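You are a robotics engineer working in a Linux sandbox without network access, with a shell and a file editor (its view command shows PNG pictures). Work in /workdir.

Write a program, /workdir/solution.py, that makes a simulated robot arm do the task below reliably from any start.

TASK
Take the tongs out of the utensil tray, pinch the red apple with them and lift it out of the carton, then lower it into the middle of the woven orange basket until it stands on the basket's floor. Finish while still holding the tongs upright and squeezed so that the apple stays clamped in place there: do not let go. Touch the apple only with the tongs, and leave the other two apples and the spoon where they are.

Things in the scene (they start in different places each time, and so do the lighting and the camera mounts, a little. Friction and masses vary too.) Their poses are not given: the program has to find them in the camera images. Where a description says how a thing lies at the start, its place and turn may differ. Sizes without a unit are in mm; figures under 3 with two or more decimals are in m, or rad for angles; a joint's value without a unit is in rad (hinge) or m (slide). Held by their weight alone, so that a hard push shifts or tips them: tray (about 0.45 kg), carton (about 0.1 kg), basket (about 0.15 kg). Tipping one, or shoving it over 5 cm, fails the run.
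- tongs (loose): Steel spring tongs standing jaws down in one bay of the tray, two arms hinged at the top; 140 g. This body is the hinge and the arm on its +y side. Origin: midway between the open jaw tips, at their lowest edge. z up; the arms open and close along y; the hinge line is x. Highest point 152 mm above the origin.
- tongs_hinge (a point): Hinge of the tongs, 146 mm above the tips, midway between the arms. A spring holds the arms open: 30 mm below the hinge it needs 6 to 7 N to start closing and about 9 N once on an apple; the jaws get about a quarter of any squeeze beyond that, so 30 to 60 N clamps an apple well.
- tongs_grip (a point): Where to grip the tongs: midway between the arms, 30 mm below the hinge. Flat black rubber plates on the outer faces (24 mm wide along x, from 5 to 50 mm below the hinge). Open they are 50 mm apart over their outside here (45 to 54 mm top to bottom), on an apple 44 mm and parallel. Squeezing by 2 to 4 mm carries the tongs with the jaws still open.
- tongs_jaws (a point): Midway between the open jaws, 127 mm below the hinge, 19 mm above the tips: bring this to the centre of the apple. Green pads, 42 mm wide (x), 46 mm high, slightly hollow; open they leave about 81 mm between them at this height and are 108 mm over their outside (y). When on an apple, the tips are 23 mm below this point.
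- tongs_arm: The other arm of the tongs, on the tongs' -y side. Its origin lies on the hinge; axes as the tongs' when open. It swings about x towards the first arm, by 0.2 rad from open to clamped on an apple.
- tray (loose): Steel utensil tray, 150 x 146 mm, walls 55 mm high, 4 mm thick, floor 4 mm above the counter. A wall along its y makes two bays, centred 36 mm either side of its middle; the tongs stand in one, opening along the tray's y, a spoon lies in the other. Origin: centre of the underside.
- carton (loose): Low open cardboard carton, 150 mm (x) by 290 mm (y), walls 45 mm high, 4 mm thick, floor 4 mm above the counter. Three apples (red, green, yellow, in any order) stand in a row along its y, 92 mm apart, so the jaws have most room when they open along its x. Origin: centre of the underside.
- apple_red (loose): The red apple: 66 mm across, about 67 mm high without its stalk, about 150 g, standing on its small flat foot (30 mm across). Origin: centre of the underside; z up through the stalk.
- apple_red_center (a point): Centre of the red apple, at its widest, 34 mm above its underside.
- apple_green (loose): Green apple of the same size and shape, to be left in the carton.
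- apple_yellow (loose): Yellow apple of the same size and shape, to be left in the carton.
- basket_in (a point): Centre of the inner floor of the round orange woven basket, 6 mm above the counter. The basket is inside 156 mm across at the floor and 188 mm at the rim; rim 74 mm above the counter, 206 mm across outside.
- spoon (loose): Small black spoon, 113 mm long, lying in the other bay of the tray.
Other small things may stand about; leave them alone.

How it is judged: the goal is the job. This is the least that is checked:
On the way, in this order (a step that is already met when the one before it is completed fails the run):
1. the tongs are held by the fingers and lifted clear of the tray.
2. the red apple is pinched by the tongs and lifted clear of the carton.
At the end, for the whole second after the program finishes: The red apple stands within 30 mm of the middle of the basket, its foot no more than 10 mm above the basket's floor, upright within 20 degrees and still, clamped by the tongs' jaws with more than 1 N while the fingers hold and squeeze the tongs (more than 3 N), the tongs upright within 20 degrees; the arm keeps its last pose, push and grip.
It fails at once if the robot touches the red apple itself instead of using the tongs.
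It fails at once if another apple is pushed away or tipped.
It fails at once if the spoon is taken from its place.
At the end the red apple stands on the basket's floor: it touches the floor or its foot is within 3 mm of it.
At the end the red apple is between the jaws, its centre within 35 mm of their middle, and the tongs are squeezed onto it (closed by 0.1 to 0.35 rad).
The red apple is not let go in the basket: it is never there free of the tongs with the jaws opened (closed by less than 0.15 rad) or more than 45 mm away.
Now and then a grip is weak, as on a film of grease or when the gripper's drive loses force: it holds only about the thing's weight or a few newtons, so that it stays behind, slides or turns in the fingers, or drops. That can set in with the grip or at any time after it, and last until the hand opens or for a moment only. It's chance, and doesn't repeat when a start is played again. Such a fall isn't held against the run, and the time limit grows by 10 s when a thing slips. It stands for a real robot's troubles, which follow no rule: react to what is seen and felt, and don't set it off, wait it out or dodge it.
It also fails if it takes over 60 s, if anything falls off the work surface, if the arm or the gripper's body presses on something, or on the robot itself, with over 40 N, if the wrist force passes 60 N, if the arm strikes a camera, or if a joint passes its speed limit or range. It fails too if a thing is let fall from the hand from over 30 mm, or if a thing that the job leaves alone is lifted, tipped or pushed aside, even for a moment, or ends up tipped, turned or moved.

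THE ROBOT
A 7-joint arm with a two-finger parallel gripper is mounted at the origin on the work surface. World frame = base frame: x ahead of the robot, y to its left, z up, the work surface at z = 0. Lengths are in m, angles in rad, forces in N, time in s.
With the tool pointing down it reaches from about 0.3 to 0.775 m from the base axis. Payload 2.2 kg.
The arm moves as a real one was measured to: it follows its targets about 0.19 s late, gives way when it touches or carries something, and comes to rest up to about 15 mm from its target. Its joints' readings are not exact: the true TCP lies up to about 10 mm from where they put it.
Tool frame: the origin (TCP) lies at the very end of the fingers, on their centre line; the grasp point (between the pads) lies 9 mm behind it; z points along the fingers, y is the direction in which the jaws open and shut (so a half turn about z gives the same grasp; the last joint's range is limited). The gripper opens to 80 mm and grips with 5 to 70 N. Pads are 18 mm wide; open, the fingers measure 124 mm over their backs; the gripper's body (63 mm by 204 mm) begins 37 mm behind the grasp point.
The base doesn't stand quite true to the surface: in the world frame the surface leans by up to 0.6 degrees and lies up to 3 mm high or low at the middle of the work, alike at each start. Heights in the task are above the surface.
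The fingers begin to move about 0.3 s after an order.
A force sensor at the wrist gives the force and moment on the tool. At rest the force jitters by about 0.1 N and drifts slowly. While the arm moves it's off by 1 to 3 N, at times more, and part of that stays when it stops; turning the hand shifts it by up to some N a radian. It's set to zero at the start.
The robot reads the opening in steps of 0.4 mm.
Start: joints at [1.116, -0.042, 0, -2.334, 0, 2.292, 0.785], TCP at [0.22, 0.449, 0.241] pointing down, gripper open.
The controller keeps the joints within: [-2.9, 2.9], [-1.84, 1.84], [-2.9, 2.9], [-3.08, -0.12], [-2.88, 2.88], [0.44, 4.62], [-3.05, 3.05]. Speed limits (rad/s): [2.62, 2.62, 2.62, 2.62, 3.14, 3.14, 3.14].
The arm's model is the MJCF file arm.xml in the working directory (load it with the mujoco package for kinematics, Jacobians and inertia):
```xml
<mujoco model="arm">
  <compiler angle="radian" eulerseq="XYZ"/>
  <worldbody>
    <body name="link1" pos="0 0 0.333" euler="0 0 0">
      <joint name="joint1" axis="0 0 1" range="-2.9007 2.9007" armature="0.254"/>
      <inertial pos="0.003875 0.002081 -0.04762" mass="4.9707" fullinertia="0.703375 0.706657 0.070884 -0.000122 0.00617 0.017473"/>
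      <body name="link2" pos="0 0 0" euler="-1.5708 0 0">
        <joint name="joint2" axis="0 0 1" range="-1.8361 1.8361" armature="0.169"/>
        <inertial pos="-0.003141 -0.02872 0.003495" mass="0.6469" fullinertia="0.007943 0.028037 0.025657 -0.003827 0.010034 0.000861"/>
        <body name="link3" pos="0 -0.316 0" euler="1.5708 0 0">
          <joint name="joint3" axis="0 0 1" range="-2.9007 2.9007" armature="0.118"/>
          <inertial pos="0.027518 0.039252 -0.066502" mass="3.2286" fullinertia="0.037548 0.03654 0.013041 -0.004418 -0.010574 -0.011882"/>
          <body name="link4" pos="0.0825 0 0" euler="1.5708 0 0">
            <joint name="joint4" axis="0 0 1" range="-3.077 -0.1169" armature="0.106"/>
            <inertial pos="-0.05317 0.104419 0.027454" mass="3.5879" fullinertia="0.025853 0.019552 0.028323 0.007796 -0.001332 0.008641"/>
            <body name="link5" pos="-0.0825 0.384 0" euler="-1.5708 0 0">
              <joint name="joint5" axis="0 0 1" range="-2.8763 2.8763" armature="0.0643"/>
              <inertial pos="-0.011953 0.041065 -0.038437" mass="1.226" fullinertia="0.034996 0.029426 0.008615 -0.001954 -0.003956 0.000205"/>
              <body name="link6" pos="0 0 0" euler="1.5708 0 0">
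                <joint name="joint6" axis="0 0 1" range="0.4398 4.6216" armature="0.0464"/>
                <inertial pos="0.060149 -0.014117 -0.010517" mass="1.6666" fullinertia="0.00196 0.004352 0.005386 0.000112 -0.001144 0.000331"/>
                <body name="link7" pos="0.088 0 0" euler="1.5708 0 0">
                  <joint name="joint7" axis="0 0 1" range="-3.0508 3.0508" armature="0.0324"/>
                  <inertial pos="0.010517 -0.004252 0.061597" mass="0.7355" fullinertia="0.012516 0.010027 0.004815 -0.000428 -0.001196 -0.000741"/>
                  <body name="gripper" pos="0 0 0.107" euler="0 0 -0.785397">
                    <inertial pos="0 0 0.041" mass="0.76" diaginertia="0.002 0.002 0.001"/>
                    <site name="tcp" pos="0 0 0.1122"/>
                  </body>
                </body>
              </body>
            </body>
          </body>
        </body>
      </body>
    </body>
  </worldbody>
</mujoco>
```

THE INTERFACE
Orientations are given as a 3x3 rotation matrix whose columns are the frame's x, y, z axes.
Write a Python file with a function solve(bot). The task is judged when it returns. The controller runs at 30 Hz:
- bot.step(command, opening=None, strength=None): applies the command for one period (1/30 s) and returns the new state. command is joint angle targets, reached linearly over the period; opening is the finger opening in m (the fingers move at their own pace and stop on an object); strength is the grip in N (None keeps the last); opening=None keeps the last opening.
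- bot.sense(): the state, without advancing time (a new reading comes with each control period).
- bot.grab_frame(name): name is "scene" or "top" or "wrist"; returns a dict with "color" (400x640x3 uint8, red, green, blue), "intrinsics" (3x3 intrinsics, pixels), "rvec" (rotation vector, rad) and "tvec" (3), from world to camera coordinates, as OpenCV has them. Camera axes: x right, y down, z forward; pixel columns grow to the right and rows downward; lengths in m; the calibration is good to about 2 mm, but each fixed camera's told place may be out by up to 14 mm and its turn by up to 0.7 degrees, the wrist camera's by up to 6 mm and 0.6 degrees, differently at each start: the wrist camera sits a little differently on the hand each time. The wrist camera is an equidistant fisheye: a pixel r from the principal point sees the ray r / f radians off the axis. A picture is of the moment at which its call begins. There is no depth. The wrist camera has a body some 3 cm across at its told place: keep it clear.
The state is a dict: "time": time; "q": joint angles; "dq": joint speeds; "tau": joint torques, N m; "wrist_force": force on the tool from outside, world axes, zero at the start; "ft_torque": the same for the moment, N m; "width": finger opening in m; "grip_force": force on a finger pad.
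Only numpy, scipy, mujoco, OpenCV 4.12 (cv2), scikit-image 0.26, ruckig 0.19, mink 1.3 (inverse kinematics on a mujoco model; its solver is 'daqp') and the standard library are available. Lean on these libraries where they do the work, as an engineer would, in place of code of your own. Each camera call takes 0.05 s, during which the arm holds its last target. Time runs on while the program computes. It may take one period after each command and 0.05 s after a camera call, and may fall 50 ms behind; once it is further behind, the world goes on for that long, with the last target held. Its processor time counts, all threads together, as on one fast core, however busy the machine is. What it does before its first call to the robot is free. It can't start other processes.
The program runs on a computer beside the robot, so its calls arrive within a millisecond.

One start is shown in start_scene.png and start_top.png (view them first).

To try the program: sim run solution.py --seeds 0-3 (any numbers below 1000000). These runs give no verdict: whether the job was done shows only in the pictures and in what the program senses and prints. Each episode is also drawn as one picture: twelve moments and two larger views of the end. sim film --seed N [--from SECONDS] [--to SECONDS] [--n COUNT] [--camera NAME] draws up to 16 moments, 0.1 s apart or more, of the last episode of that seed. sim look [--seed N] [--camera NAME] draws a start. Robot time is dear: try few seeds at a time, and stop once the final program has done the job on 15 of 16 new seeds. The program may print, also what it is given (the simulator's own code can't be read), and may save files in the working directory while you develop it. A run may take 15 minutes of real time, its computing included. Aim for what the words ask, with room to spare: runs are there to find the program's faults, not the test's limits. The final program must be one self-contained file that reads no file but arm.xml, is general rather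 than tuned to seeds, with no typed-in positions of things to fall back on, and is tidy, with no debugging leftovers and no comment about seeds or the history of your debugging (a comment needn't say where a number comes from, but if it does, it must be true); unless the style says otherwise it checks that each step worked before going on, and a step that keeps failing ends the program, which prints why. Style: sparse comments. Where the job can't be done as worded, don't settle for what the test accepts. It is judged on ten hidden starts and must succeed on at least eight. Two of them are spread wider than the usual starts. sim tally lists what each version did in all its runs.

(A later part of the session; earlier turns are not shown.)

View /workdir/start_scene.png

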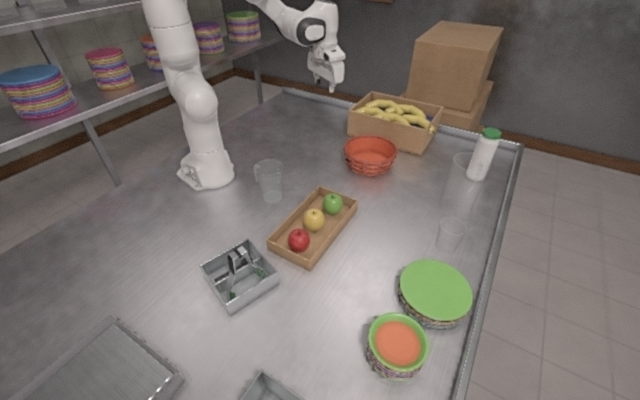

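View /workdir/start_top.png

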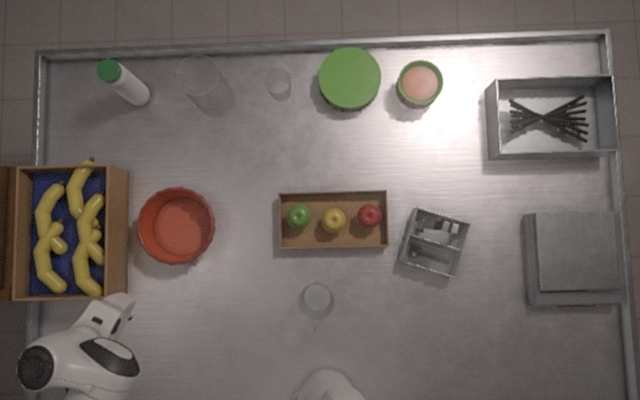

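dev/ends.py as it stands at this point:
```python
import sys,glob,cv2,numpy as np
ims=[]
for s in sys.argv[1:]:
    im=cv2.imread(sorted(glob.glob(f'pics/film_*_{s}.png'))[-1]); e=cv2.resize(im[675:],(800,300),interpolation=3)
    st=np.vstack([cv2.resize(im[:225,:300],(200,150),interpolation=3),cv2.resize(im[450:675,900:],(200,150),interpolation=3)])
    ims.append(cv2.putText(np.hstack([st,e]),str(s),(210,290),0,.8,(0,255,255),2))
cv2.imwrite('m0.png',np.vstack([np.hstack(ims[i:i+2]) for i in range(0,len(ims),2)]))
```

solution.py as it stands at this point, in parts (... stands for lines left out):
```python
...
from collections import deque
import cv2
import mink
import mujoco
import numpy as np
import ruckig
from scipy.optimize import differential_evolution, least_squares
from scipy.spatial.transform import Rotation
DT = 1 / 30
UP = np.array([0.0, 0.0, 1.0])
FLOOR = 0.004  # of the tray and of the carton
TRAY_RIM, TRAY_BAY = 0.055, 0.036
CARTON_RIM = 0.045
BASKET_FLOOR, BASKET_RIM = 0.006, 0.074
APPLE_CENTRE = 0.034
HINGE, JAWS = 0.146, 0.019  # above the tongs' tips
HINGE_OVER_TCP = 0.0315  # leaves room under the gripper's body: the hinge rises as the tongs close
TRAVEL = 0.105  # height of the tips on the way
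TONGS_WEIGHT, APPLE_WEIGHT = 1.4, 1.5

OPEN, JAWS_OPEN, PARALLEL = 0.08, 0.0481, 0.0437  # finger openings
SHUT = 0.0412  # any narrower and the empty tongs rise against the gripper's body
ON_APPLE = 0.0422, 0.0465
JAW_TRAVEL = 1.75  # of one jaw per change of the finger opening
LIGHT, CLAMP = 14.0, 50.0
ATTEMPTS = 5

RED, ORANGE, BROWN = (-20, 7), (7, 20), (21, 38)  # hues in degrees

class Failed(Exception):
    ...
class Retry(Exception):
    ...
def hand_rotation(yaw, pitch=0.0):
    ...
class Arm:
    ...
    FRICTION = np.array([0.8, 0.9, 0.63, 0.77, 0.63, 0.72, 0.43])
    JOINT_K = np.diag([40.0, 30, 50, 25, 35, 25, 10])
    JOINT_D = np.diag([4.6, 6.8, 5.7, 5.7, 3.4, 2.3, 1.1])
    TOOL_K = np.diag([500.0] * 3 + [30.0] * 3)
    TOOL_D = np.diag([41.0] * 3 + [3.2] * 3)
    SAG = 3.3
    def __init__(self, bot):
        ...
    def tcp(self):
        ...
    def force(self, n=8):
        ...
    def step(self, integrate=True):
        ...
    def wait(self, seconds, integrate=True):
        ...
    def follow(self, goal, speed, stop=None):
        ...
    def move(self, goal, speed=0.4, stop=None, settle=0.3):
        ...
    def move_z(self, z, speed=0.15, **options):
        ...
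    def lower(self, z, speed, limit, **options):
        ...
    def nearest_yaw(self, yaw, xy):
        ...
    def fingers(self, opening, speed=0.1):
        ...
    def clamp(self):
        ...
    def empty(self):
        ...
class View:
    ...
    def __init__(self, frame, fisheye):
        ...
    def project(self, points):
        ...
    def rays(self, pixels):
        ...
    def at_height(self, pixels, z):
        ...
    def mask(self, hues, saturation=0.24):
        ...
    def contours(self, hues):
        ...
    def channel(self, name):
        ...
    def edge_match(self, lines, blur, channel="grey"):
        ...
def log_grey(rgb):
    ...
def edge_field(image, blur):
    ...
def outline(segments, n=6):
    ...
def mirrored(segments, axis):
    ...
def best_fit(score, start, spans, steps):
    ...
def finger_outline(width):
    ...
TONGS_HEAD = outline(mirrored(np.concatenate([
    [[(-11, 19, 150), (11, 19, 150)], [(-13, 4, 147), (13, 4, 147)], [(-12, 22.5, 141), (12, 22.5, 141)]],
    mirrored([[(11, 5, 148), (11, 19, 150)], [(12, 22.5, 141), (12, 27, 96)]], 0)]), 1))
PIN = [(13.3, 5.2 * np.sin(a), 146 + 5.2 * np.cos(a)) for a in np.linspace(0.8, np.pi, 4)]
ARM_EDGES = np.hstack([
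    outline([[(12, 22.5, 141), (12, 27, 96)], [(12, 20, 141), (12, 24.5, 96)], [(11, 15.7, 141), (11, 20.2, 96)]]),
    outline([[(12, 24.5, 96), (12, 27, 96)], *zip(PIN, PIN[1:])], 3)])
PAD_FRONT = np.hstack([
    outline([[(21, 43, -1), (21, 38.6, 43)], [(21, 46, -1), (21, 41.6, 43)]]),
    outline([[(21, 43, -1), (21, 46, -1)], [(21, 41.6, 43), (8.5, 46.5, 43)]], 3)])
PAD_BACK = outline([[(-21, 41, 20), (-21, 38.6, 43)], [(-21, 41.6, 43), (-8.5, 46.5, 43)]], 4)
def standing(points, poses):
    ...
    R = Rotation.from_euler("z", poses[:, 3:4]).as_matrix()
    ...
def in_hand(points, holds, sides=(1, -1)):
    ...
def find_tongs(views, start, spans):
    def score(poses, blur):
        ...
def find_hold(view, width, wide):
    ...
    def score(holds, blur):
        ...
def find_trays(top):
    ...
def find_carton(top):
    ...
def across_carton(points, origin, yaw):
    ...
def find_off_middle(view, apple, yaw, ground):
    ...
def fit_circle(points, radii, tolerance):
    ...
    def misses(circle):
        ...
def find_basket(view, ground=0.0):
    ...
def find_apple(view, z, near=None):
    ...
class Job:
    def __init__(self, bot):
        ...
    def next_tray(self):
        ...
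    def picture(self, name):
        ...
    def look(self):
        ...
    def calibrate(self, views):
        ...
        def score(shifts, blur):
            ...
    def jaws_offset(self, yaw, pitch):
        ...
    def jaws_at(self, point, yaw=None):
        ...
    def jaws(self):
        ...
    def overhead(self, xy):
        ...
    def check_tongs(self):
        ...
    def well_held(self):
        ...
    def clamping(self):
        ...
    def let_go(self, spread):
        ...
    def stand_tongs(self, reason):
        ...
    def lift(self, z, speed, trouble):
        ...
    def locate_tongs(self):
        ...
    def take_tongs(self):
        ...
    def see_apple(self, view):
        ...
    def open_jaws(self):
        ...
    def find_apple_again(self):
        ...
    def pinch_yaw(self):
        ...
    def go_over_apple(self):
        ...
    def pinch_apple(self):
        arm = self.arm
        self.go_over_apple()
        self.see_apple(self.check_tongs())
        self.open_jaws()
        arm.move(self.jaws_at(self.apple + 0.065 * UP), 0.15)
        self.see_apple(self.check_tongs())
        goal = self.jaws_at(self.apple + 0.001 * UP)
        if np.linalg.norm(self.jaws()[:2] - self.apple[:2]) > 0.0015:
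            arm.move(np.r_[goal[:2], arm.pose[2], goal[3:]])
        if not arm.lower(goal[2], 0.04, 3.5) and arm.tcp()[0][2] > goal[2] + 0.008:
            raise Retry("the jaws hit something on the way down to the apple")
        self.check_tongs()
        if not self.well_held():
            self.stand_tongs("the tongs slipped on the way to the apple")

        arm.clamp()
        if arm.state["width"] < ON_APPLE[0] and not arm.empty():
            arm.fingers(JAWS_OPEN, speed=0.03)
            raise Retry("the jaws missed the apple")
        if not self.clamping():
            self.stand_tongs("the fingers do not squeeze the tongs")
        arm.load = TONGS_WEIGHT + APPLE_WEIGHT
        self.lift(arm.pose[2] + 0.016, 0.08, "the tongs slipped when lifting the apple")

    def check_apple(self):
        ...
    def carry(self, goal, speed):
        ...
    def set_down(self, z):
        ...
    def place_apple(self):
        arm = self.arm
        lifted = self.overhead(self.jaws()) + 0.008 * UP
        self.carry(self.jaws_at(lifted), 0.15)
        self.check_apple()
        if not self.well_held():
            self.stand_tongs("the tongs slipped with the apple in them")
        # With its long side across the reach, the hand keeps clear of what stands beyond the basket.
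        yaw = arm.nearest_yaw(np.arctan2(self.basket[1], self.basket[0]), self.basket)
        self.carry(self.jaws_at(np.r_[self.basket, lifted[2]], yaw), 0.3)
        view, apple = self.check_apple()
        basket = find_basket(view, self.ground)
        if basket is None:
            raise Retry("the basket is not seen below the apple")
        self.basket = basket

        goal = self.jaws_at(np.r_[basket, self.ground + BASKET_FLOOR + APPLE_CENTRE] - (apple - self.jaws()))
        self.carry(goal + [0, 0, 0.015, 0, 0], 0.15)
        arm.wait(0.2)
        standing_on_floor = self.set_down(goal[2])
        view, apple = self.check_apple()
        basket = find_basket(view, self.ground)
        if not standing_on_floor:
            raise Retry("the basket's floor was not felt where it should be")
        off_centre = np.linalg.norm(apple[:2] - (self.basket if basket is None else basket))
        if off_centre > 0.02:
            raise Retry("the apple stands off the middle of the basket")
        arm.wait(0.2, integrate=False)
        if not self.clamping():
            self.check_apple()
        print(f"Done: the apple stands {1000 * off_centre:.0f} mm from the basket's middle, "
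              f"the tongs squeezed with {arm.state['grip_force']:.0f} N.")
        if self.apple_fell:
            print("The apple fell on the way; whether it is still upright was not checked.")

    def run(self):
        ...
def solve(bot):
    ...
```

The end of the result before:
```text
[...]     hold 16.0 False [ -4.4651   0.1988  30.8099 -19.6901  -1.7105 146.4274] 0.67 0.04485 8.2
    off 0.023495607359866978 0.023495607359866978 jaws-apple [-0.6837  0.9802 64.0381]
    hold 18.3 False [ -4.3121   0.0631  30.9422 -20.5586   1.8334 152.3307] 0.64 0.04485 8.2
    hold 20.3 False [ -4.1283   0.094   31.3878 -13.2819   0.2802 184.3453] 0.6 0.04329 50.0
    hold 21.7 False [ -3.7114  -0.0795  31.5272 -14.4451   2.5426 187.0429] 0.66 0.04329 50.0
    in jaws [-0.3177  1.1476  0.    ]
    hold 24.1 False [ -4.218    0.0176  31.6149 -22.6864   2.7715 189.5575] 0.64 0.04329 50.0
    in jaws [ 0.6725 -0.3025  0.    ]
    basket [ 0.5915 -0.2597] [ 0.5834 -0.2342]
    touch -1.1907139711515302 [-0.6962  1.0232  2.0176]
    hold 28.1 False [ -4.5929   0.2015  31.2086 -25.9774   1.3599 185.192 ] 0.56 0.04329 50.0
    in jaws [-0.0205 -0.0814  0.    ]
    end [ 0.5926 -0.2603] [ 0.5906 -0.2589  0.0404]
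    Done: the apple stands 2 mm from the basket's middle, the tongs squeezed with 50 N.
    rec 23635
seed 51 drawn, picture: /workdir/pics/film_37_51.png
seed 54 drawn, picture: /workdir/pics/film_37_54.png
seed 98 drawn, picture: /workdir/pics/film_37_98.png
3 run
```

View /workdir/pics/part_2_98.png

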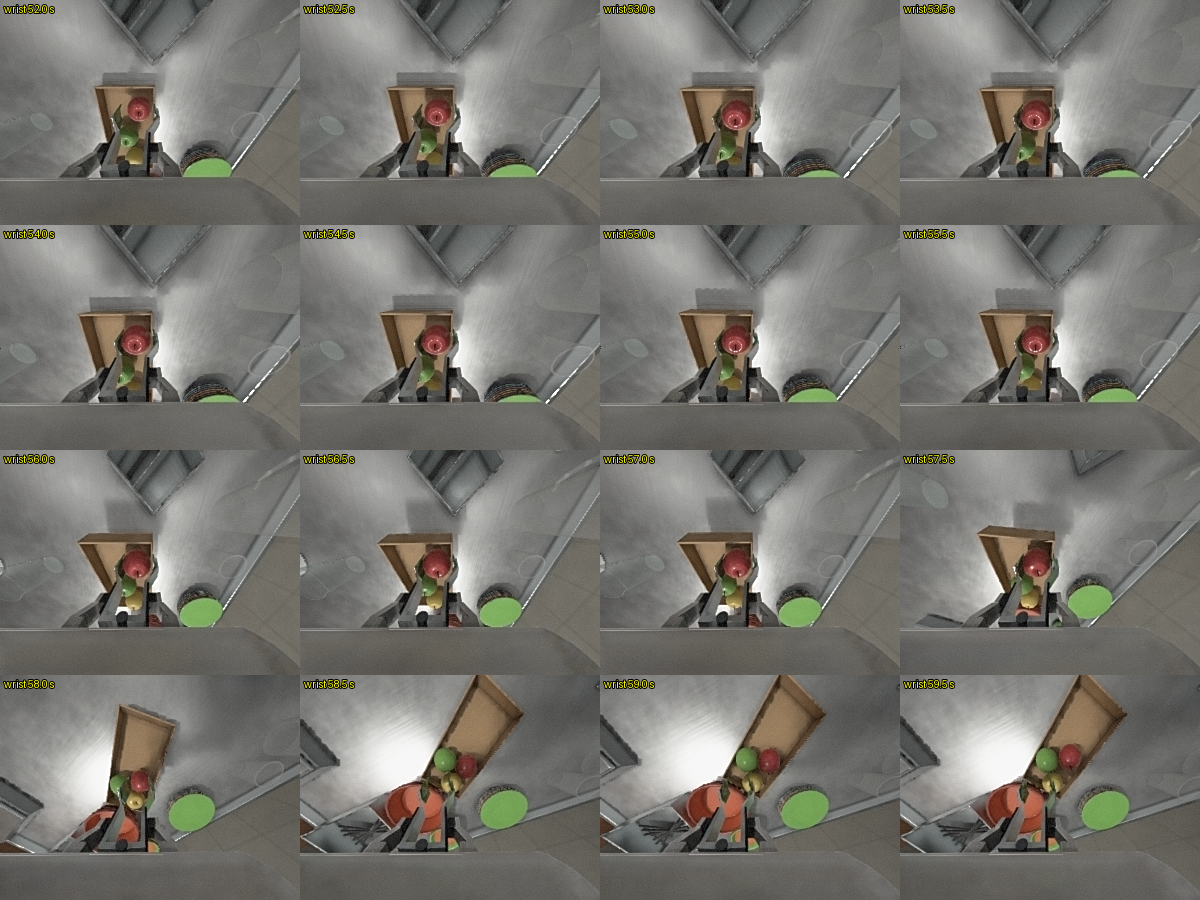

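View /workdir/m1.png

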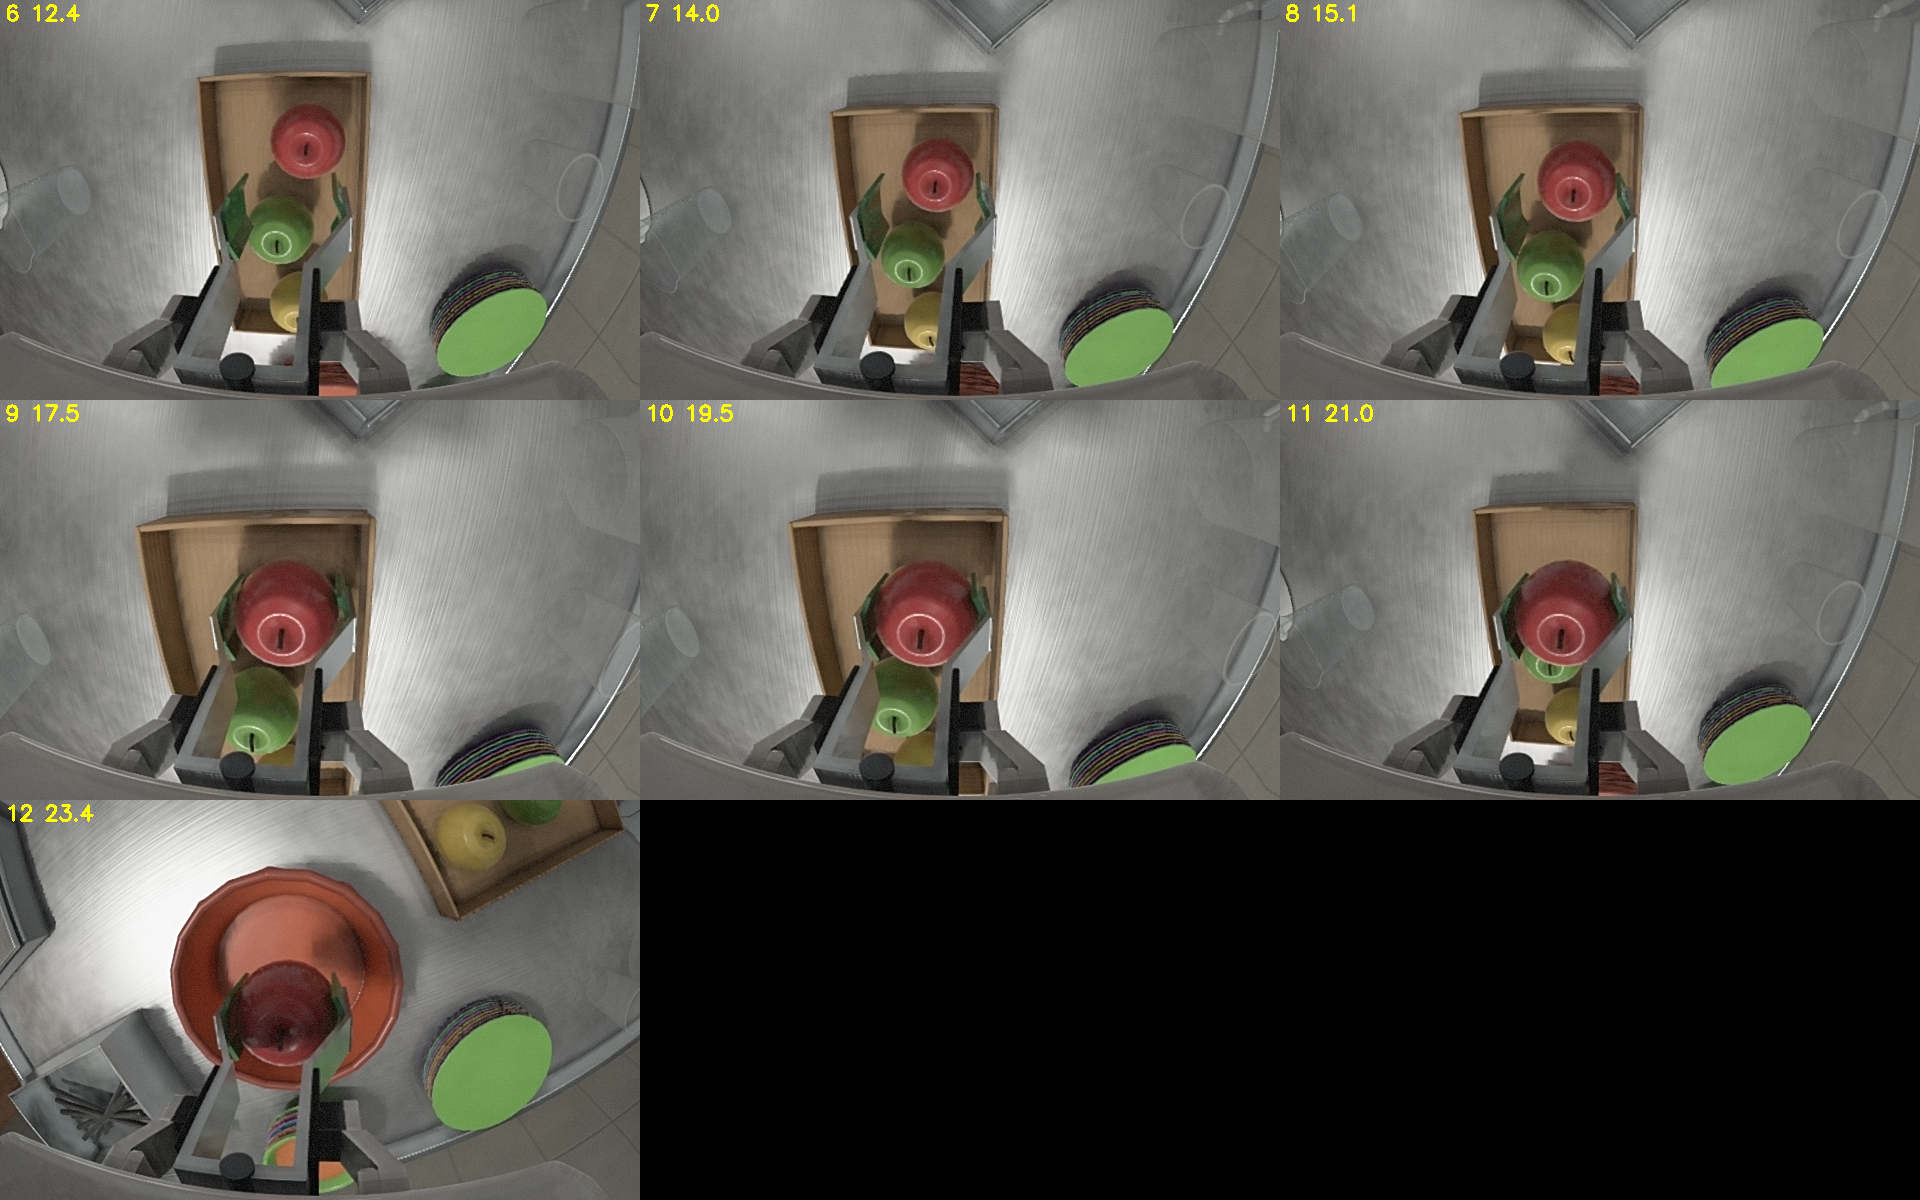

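```bash
cd /workdir; python - <<'E'
s=open('dev/dbg_solution.py').read()
def rep(a,b):
    global s
    assert a in s,a
    s=s.replace(a,b)
rep("ON_APPLE = 0.0422, 0.0465","ON_APPLE = 0.0422, 0.0448")
rep('''        if arm.state["width"] < ON_APPLE[0] and not arm.empty():
            arm.fingers(JAWS_OPEN, speed=0.03)
            raise Retry("the jaws missed the apple")
        if not self.clamping():
            self.stand_tongs("the fingers do not squeeze the tongs")
''','''        if not self.clamping():
            if arm.state["grip_force"] < 8:
                self.stand_tongs("the fingers do not squeeze the tongs")
            self.open_jaws()
            raise Retry("the jaws closed on something other than the apple alone")
''')
rep("in order)","in order)") if False else None
rep("0)]), 1))\n\n\nPIN","0)]), 1))\nPIN")
open('dev/dbg_solution.py','w').write(s)
open('solution.py','w').write(''.join(l for l in s.splitlines(True) if '#DBG' not in l))
E
grep -n "print\|DBG" solution.py; awk 'length>120' solution.py; sim run solution.py --seeds 300-307 | sed 's/peaks (.*limit)//' | grep -vE "printed:|drawn"; python dev/ends.py $(seq 300 307)
```

View /workdir/m0.png

```text
728:        print(f"Done: the apple stands {1000 * off_centre:.0f} mm from the basket's middle, "
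731:            print("The apple fell on the way; whether it is still upright was not checked.")
743:                print(f"At {self.arm.state['time']:.1f} s: {reason}.")
751:        print(f"Stopped: {reason}.")
seed 300: ran (31.12 s, 1.76 s of it while the program computed)
  : {'wrist_N': 4.01, 'joint_speed': 0.56}
    Done: the apple stands 2 mm from the basket's middle, the tongs squeezed with 50 N.
seed 301: ran (30.5 s, 2.5 s of it while the program computed)
  : {'wrist_N': 4.26, 'joint_speed': 0.55}
    Done: the apple stands 1 mm from the basket's middle, the tongs squeezed with 50 N.
seed 302: ran (29.37 s, 1.61 s of it while the program computed)
  : {'wrist_N': 4.51, 'joint_speed': 0.56}
    Done: the apple stands 1 mm from the basket's middle, the tongs squeezed with 50 N.
seed 303: ran (29.82 s, 1.56 s of it while the program computed)
  : {'wrist_N': 3.89, 'joint_speed': 0.6}
    Done: the apple stands 3 mm from the basket's middle, the tongs squeezed with 50 N.
seed 304: ran (31.35 s, 1.38 s of it while the program computed)
  : {'wrist_N': 4.2, 'joint_speed': 0.49}
    Done: the apple stands 2 mm from the basket's middle, the tongs squeezed with 50 N.
seed 305: ran (30.27 s, 1.97 s of it while the program computed)
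  : {'wrist_N': 4.2, 'joint_speed': 0.48}
    Done: the apple stands 4 mm from the basket's middle, the tongs squeezed with 50 N.
seed 306: ran (29.85 s, 1.45 s of it while the program computed)
  : {'wrist_N': 4.05, 'joint_speed': 0.51}
    Done: the apple stands 3 mm from the basket's middle, the tongs squeezed with 50 N.
seed 307: ran (30.58 s, 1.55 s of it while the program computed)
  : {'wrist_N': 4.31, 'joint_speed': 0.5}
    Done: the apple stands 1 mm from the basket's middle, the tongs squeezed with 50 N.
8 run
```

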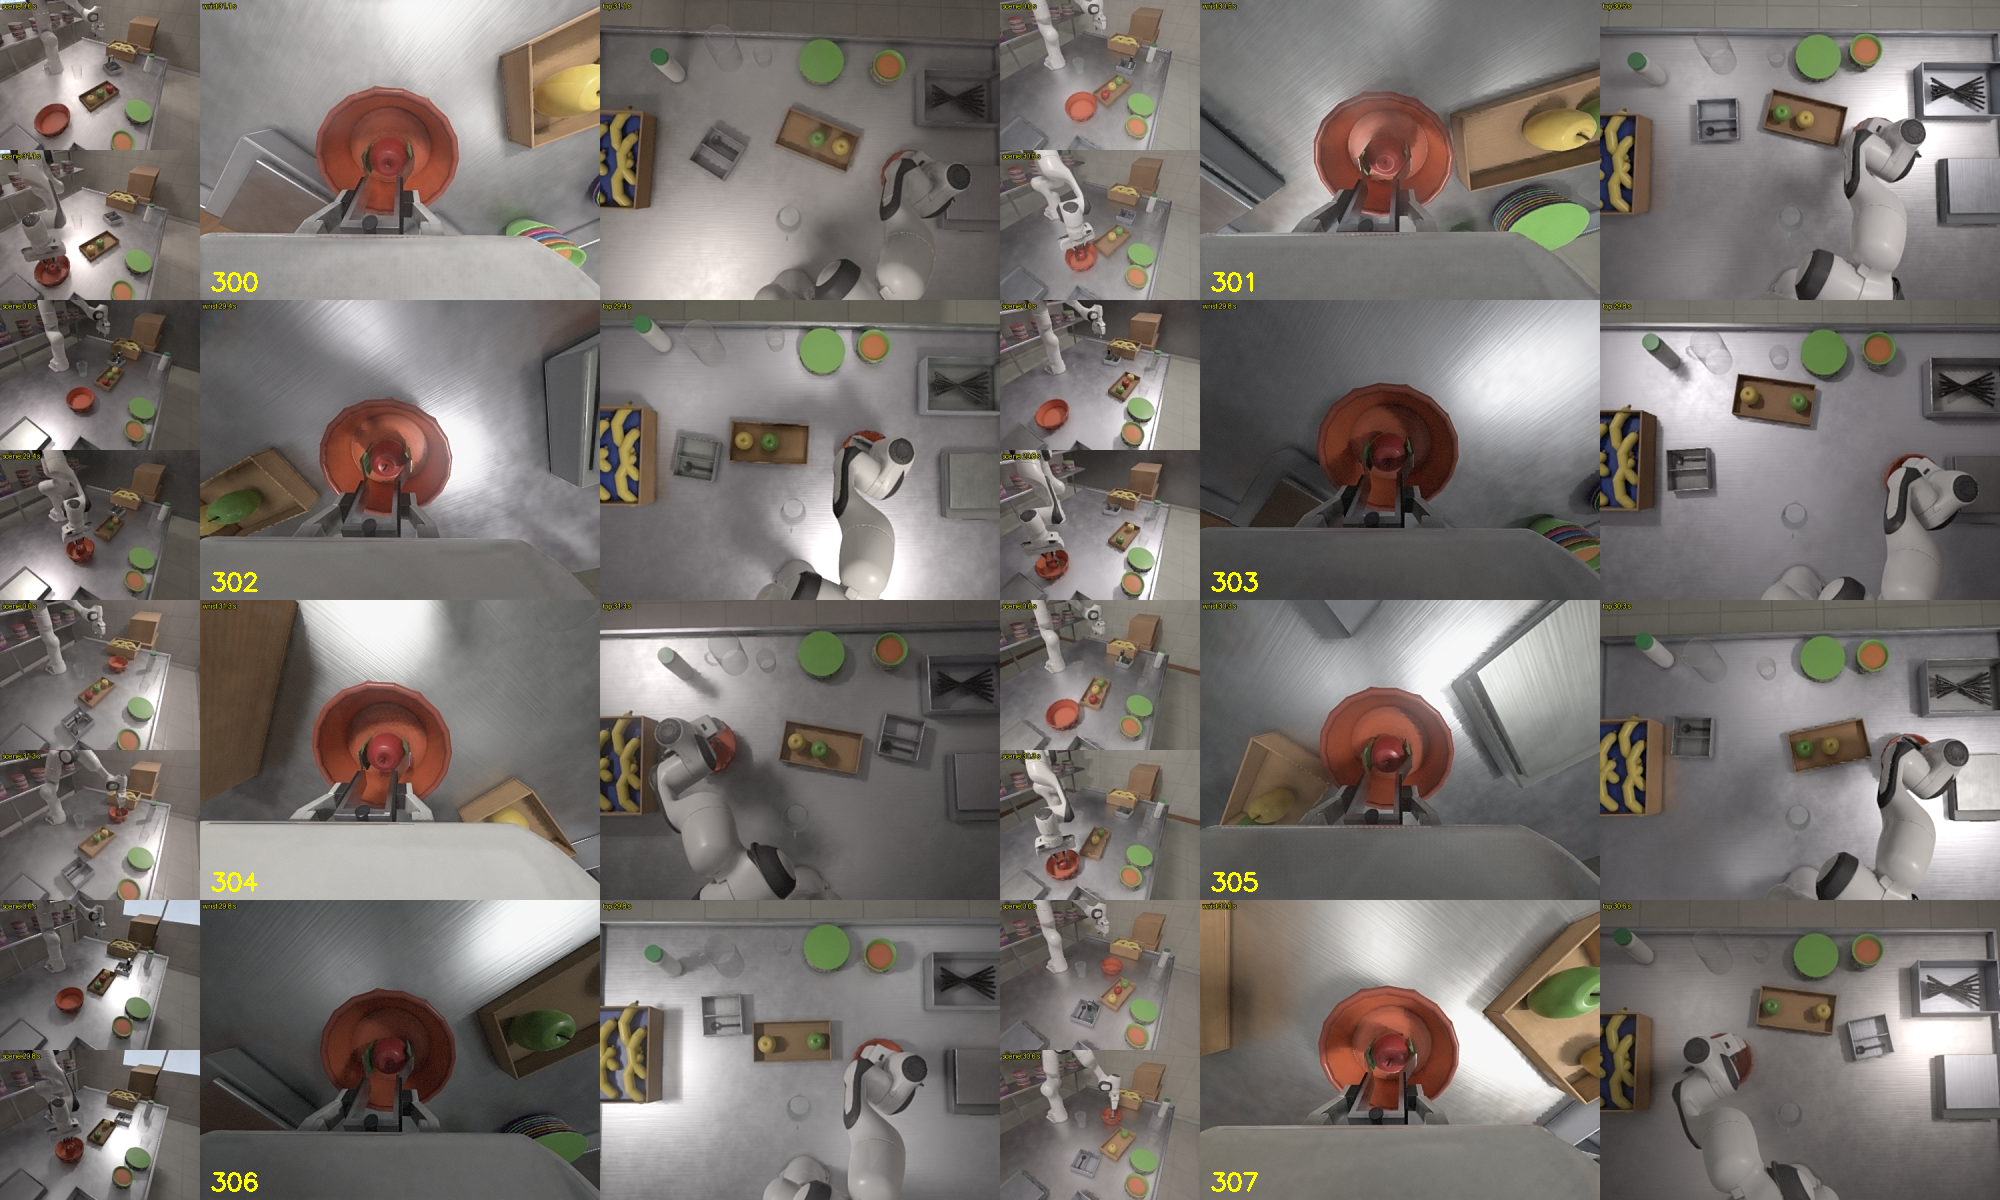

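```bash
cd /workdir; sim run solution.py --seeds 308-315 | sed 's/peaks (.*limit)//' | grep -vE "printed:|drawn"; python dev/ends.py $(seq 308 315); sim tally | tail -30
```

View /workdir/m0.png

```text
seed 308: ran (29.88 s, 1.55 s of it while the program computed)
  : {'wrist_N': 4.29, 'joint_speed': 0.46}
    Done: the apple stands 2 mm from the basket's middle, the tongs squeezed with 50 N.
seed 309: ran (31.26 s, 2.26 s of it while the program computed)
  : {'wrist_N': 4.06, 'joint_speed': 0.57}
    Done: the apple stands 11 mm from the basket's middle, the tongs squeezed with 50 N.
seed 310: ran (30.12 s, 1.43 s of it while the program computed)
  : {'wrist_N': 4.33, 'joint_speed': 0.6}
    Done: the apple stands 1 mm from the basket's middle, the tongs squeezed with 50 N.
seed 311: ran (30.38 s, 1.52 s of it while the program computed)
  : {'wrist_N': 4.19, 'joint_speed': 0.46}
    Done: the apple stands 1 mm from the basket's middle, the tongs squeezed with 50 N.
seed 312: ran (30.87 s, 2.14 s of it while the program computed)
  : {'wrist_N': 4.58, 'joint_speed': 0.53}
    Done: the apple stands 3 mm from the basket's middle, the tongs squeezed with 50 N.
seed 313: ran (30.89 s, 1.62 s of it while the program computed)
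  : {'wrist_N': 4.06, 'joint_speed': 0.51}
    Done: the apple stands 1 mm from the basket's middle, the tongs squeezed with 50 N.
seed 314: ran (29.62 s, 1.52 s of it while the program computed)
  : {'wrist_N': 4.65, 'joint_speed': 0.46}
    Done: the apple stands 3 mm from the basket's middle, the tongs squeezed with 50 N.
seed 315: ran (35.25 s, 1.78 s of it while the program computed)
  : {'wrist_N': 4.56, 'joint_speed': 0.54}
    At 5.3 s: the two views of the tongs disagree.
    Done: the apple stands 1 mm from the basket's middle, the tongs squeezed with 50 N.
8 run
version 1, dev/probe.py: 2 runs, on seeds 2-3; peak wrist force 1 N, highest fall 0 mm, largest shift of a thing to be left alone 0 mm
version 2, dev/run.py: 1 runs, on seeds 2; peak wrist force 7 N, highest fall 1 mm, largest shift of a thing to be left alone 0 mm
version 3, dev/run.py: 4 runs, on seeds 12-15; peak wrist force 5 N, highest fall 2 mm, largest shift of a thing to be left alone 0 mm
version 4, dev/g.py: 2 runs, on seeds 12-13; peak wrist force 2 N, highest fall 0 mm, largest shift of a thing to be left alone 0 mm
version 5, dev/run.py: 6 runs, on seeds 13-18; peak wrist force 5 N, highest fall 2 mm, largest shift of a thing to be left alone 0 mm
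version 6, dev/run.py: 1 runs, on seeds 19; peak wrist force 4 N, highest fall 2 mm, largest shift of a thing to be left alone 0 mm
version 7, dev/run.py: 1 runs, on seeds 20; peak wrist force 18 N, highest fall 65 mm, largest shift of a thing to be left alone 1 mm
version 8, dev/run.py: 1 runs, on seeds 21; peak wrist force 4 N, highest fall 32 mm, largest shift of a thing to be left alone 0 mm
version 9, solution.py: 16 runs, on seeds 52,55,58,61,65,80,98,109,200-207; peak wrist force 21 N, highest fall 42 mm, largest shift of a thing to be left alone 254 mm
version 10, dev/run.py: 3 runs, on seeds 51,54,98; peak wrist force 5 N, highest fall 2 mm, largest shift of a thing to be left alone 0 mm
version 11, solution.py as it stands: 16 runs, on seeds 300-315; peak wrist force 5 N, highest fall 2 mm, largest shift of a thing to be left alone 0 mm
```

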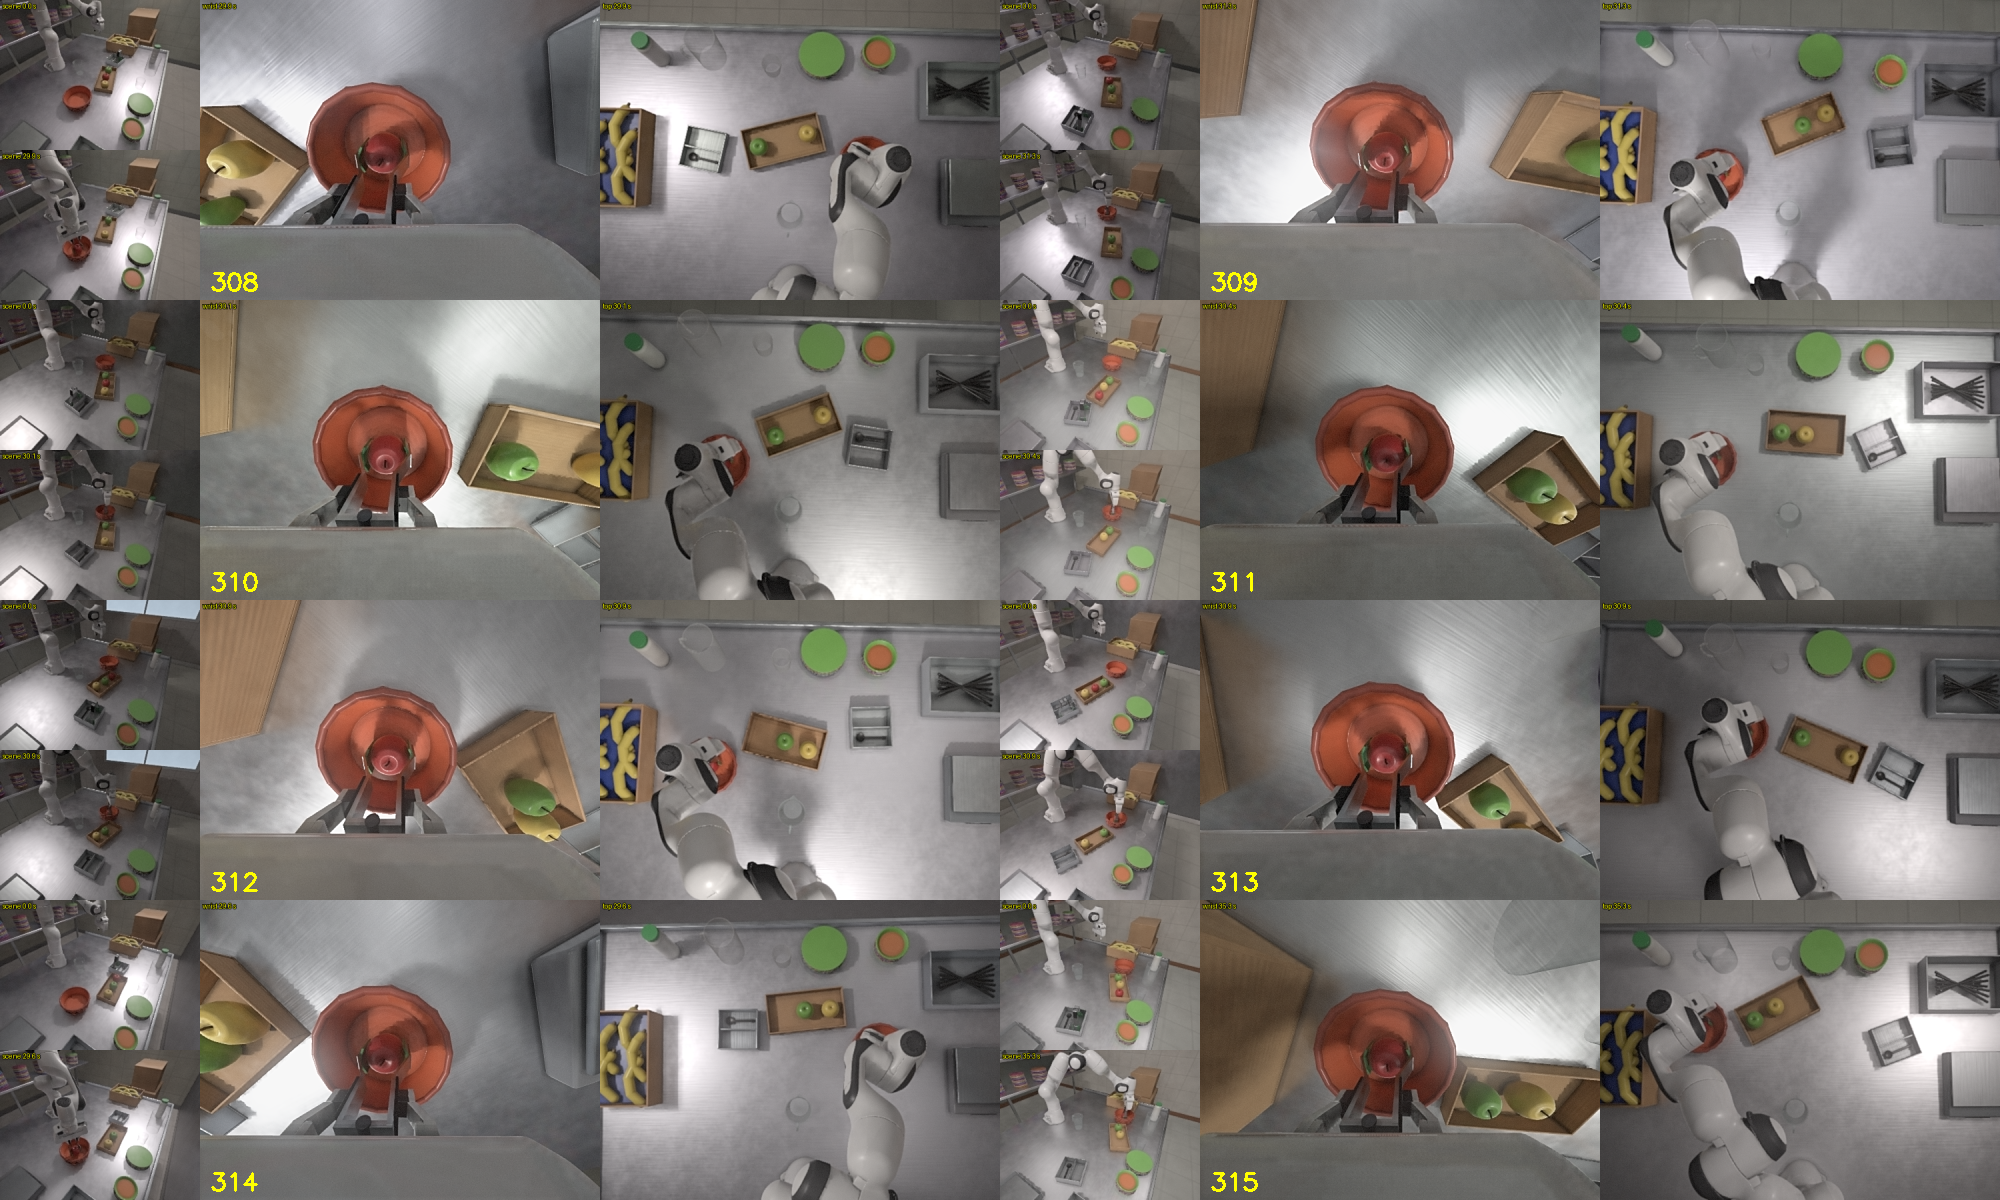

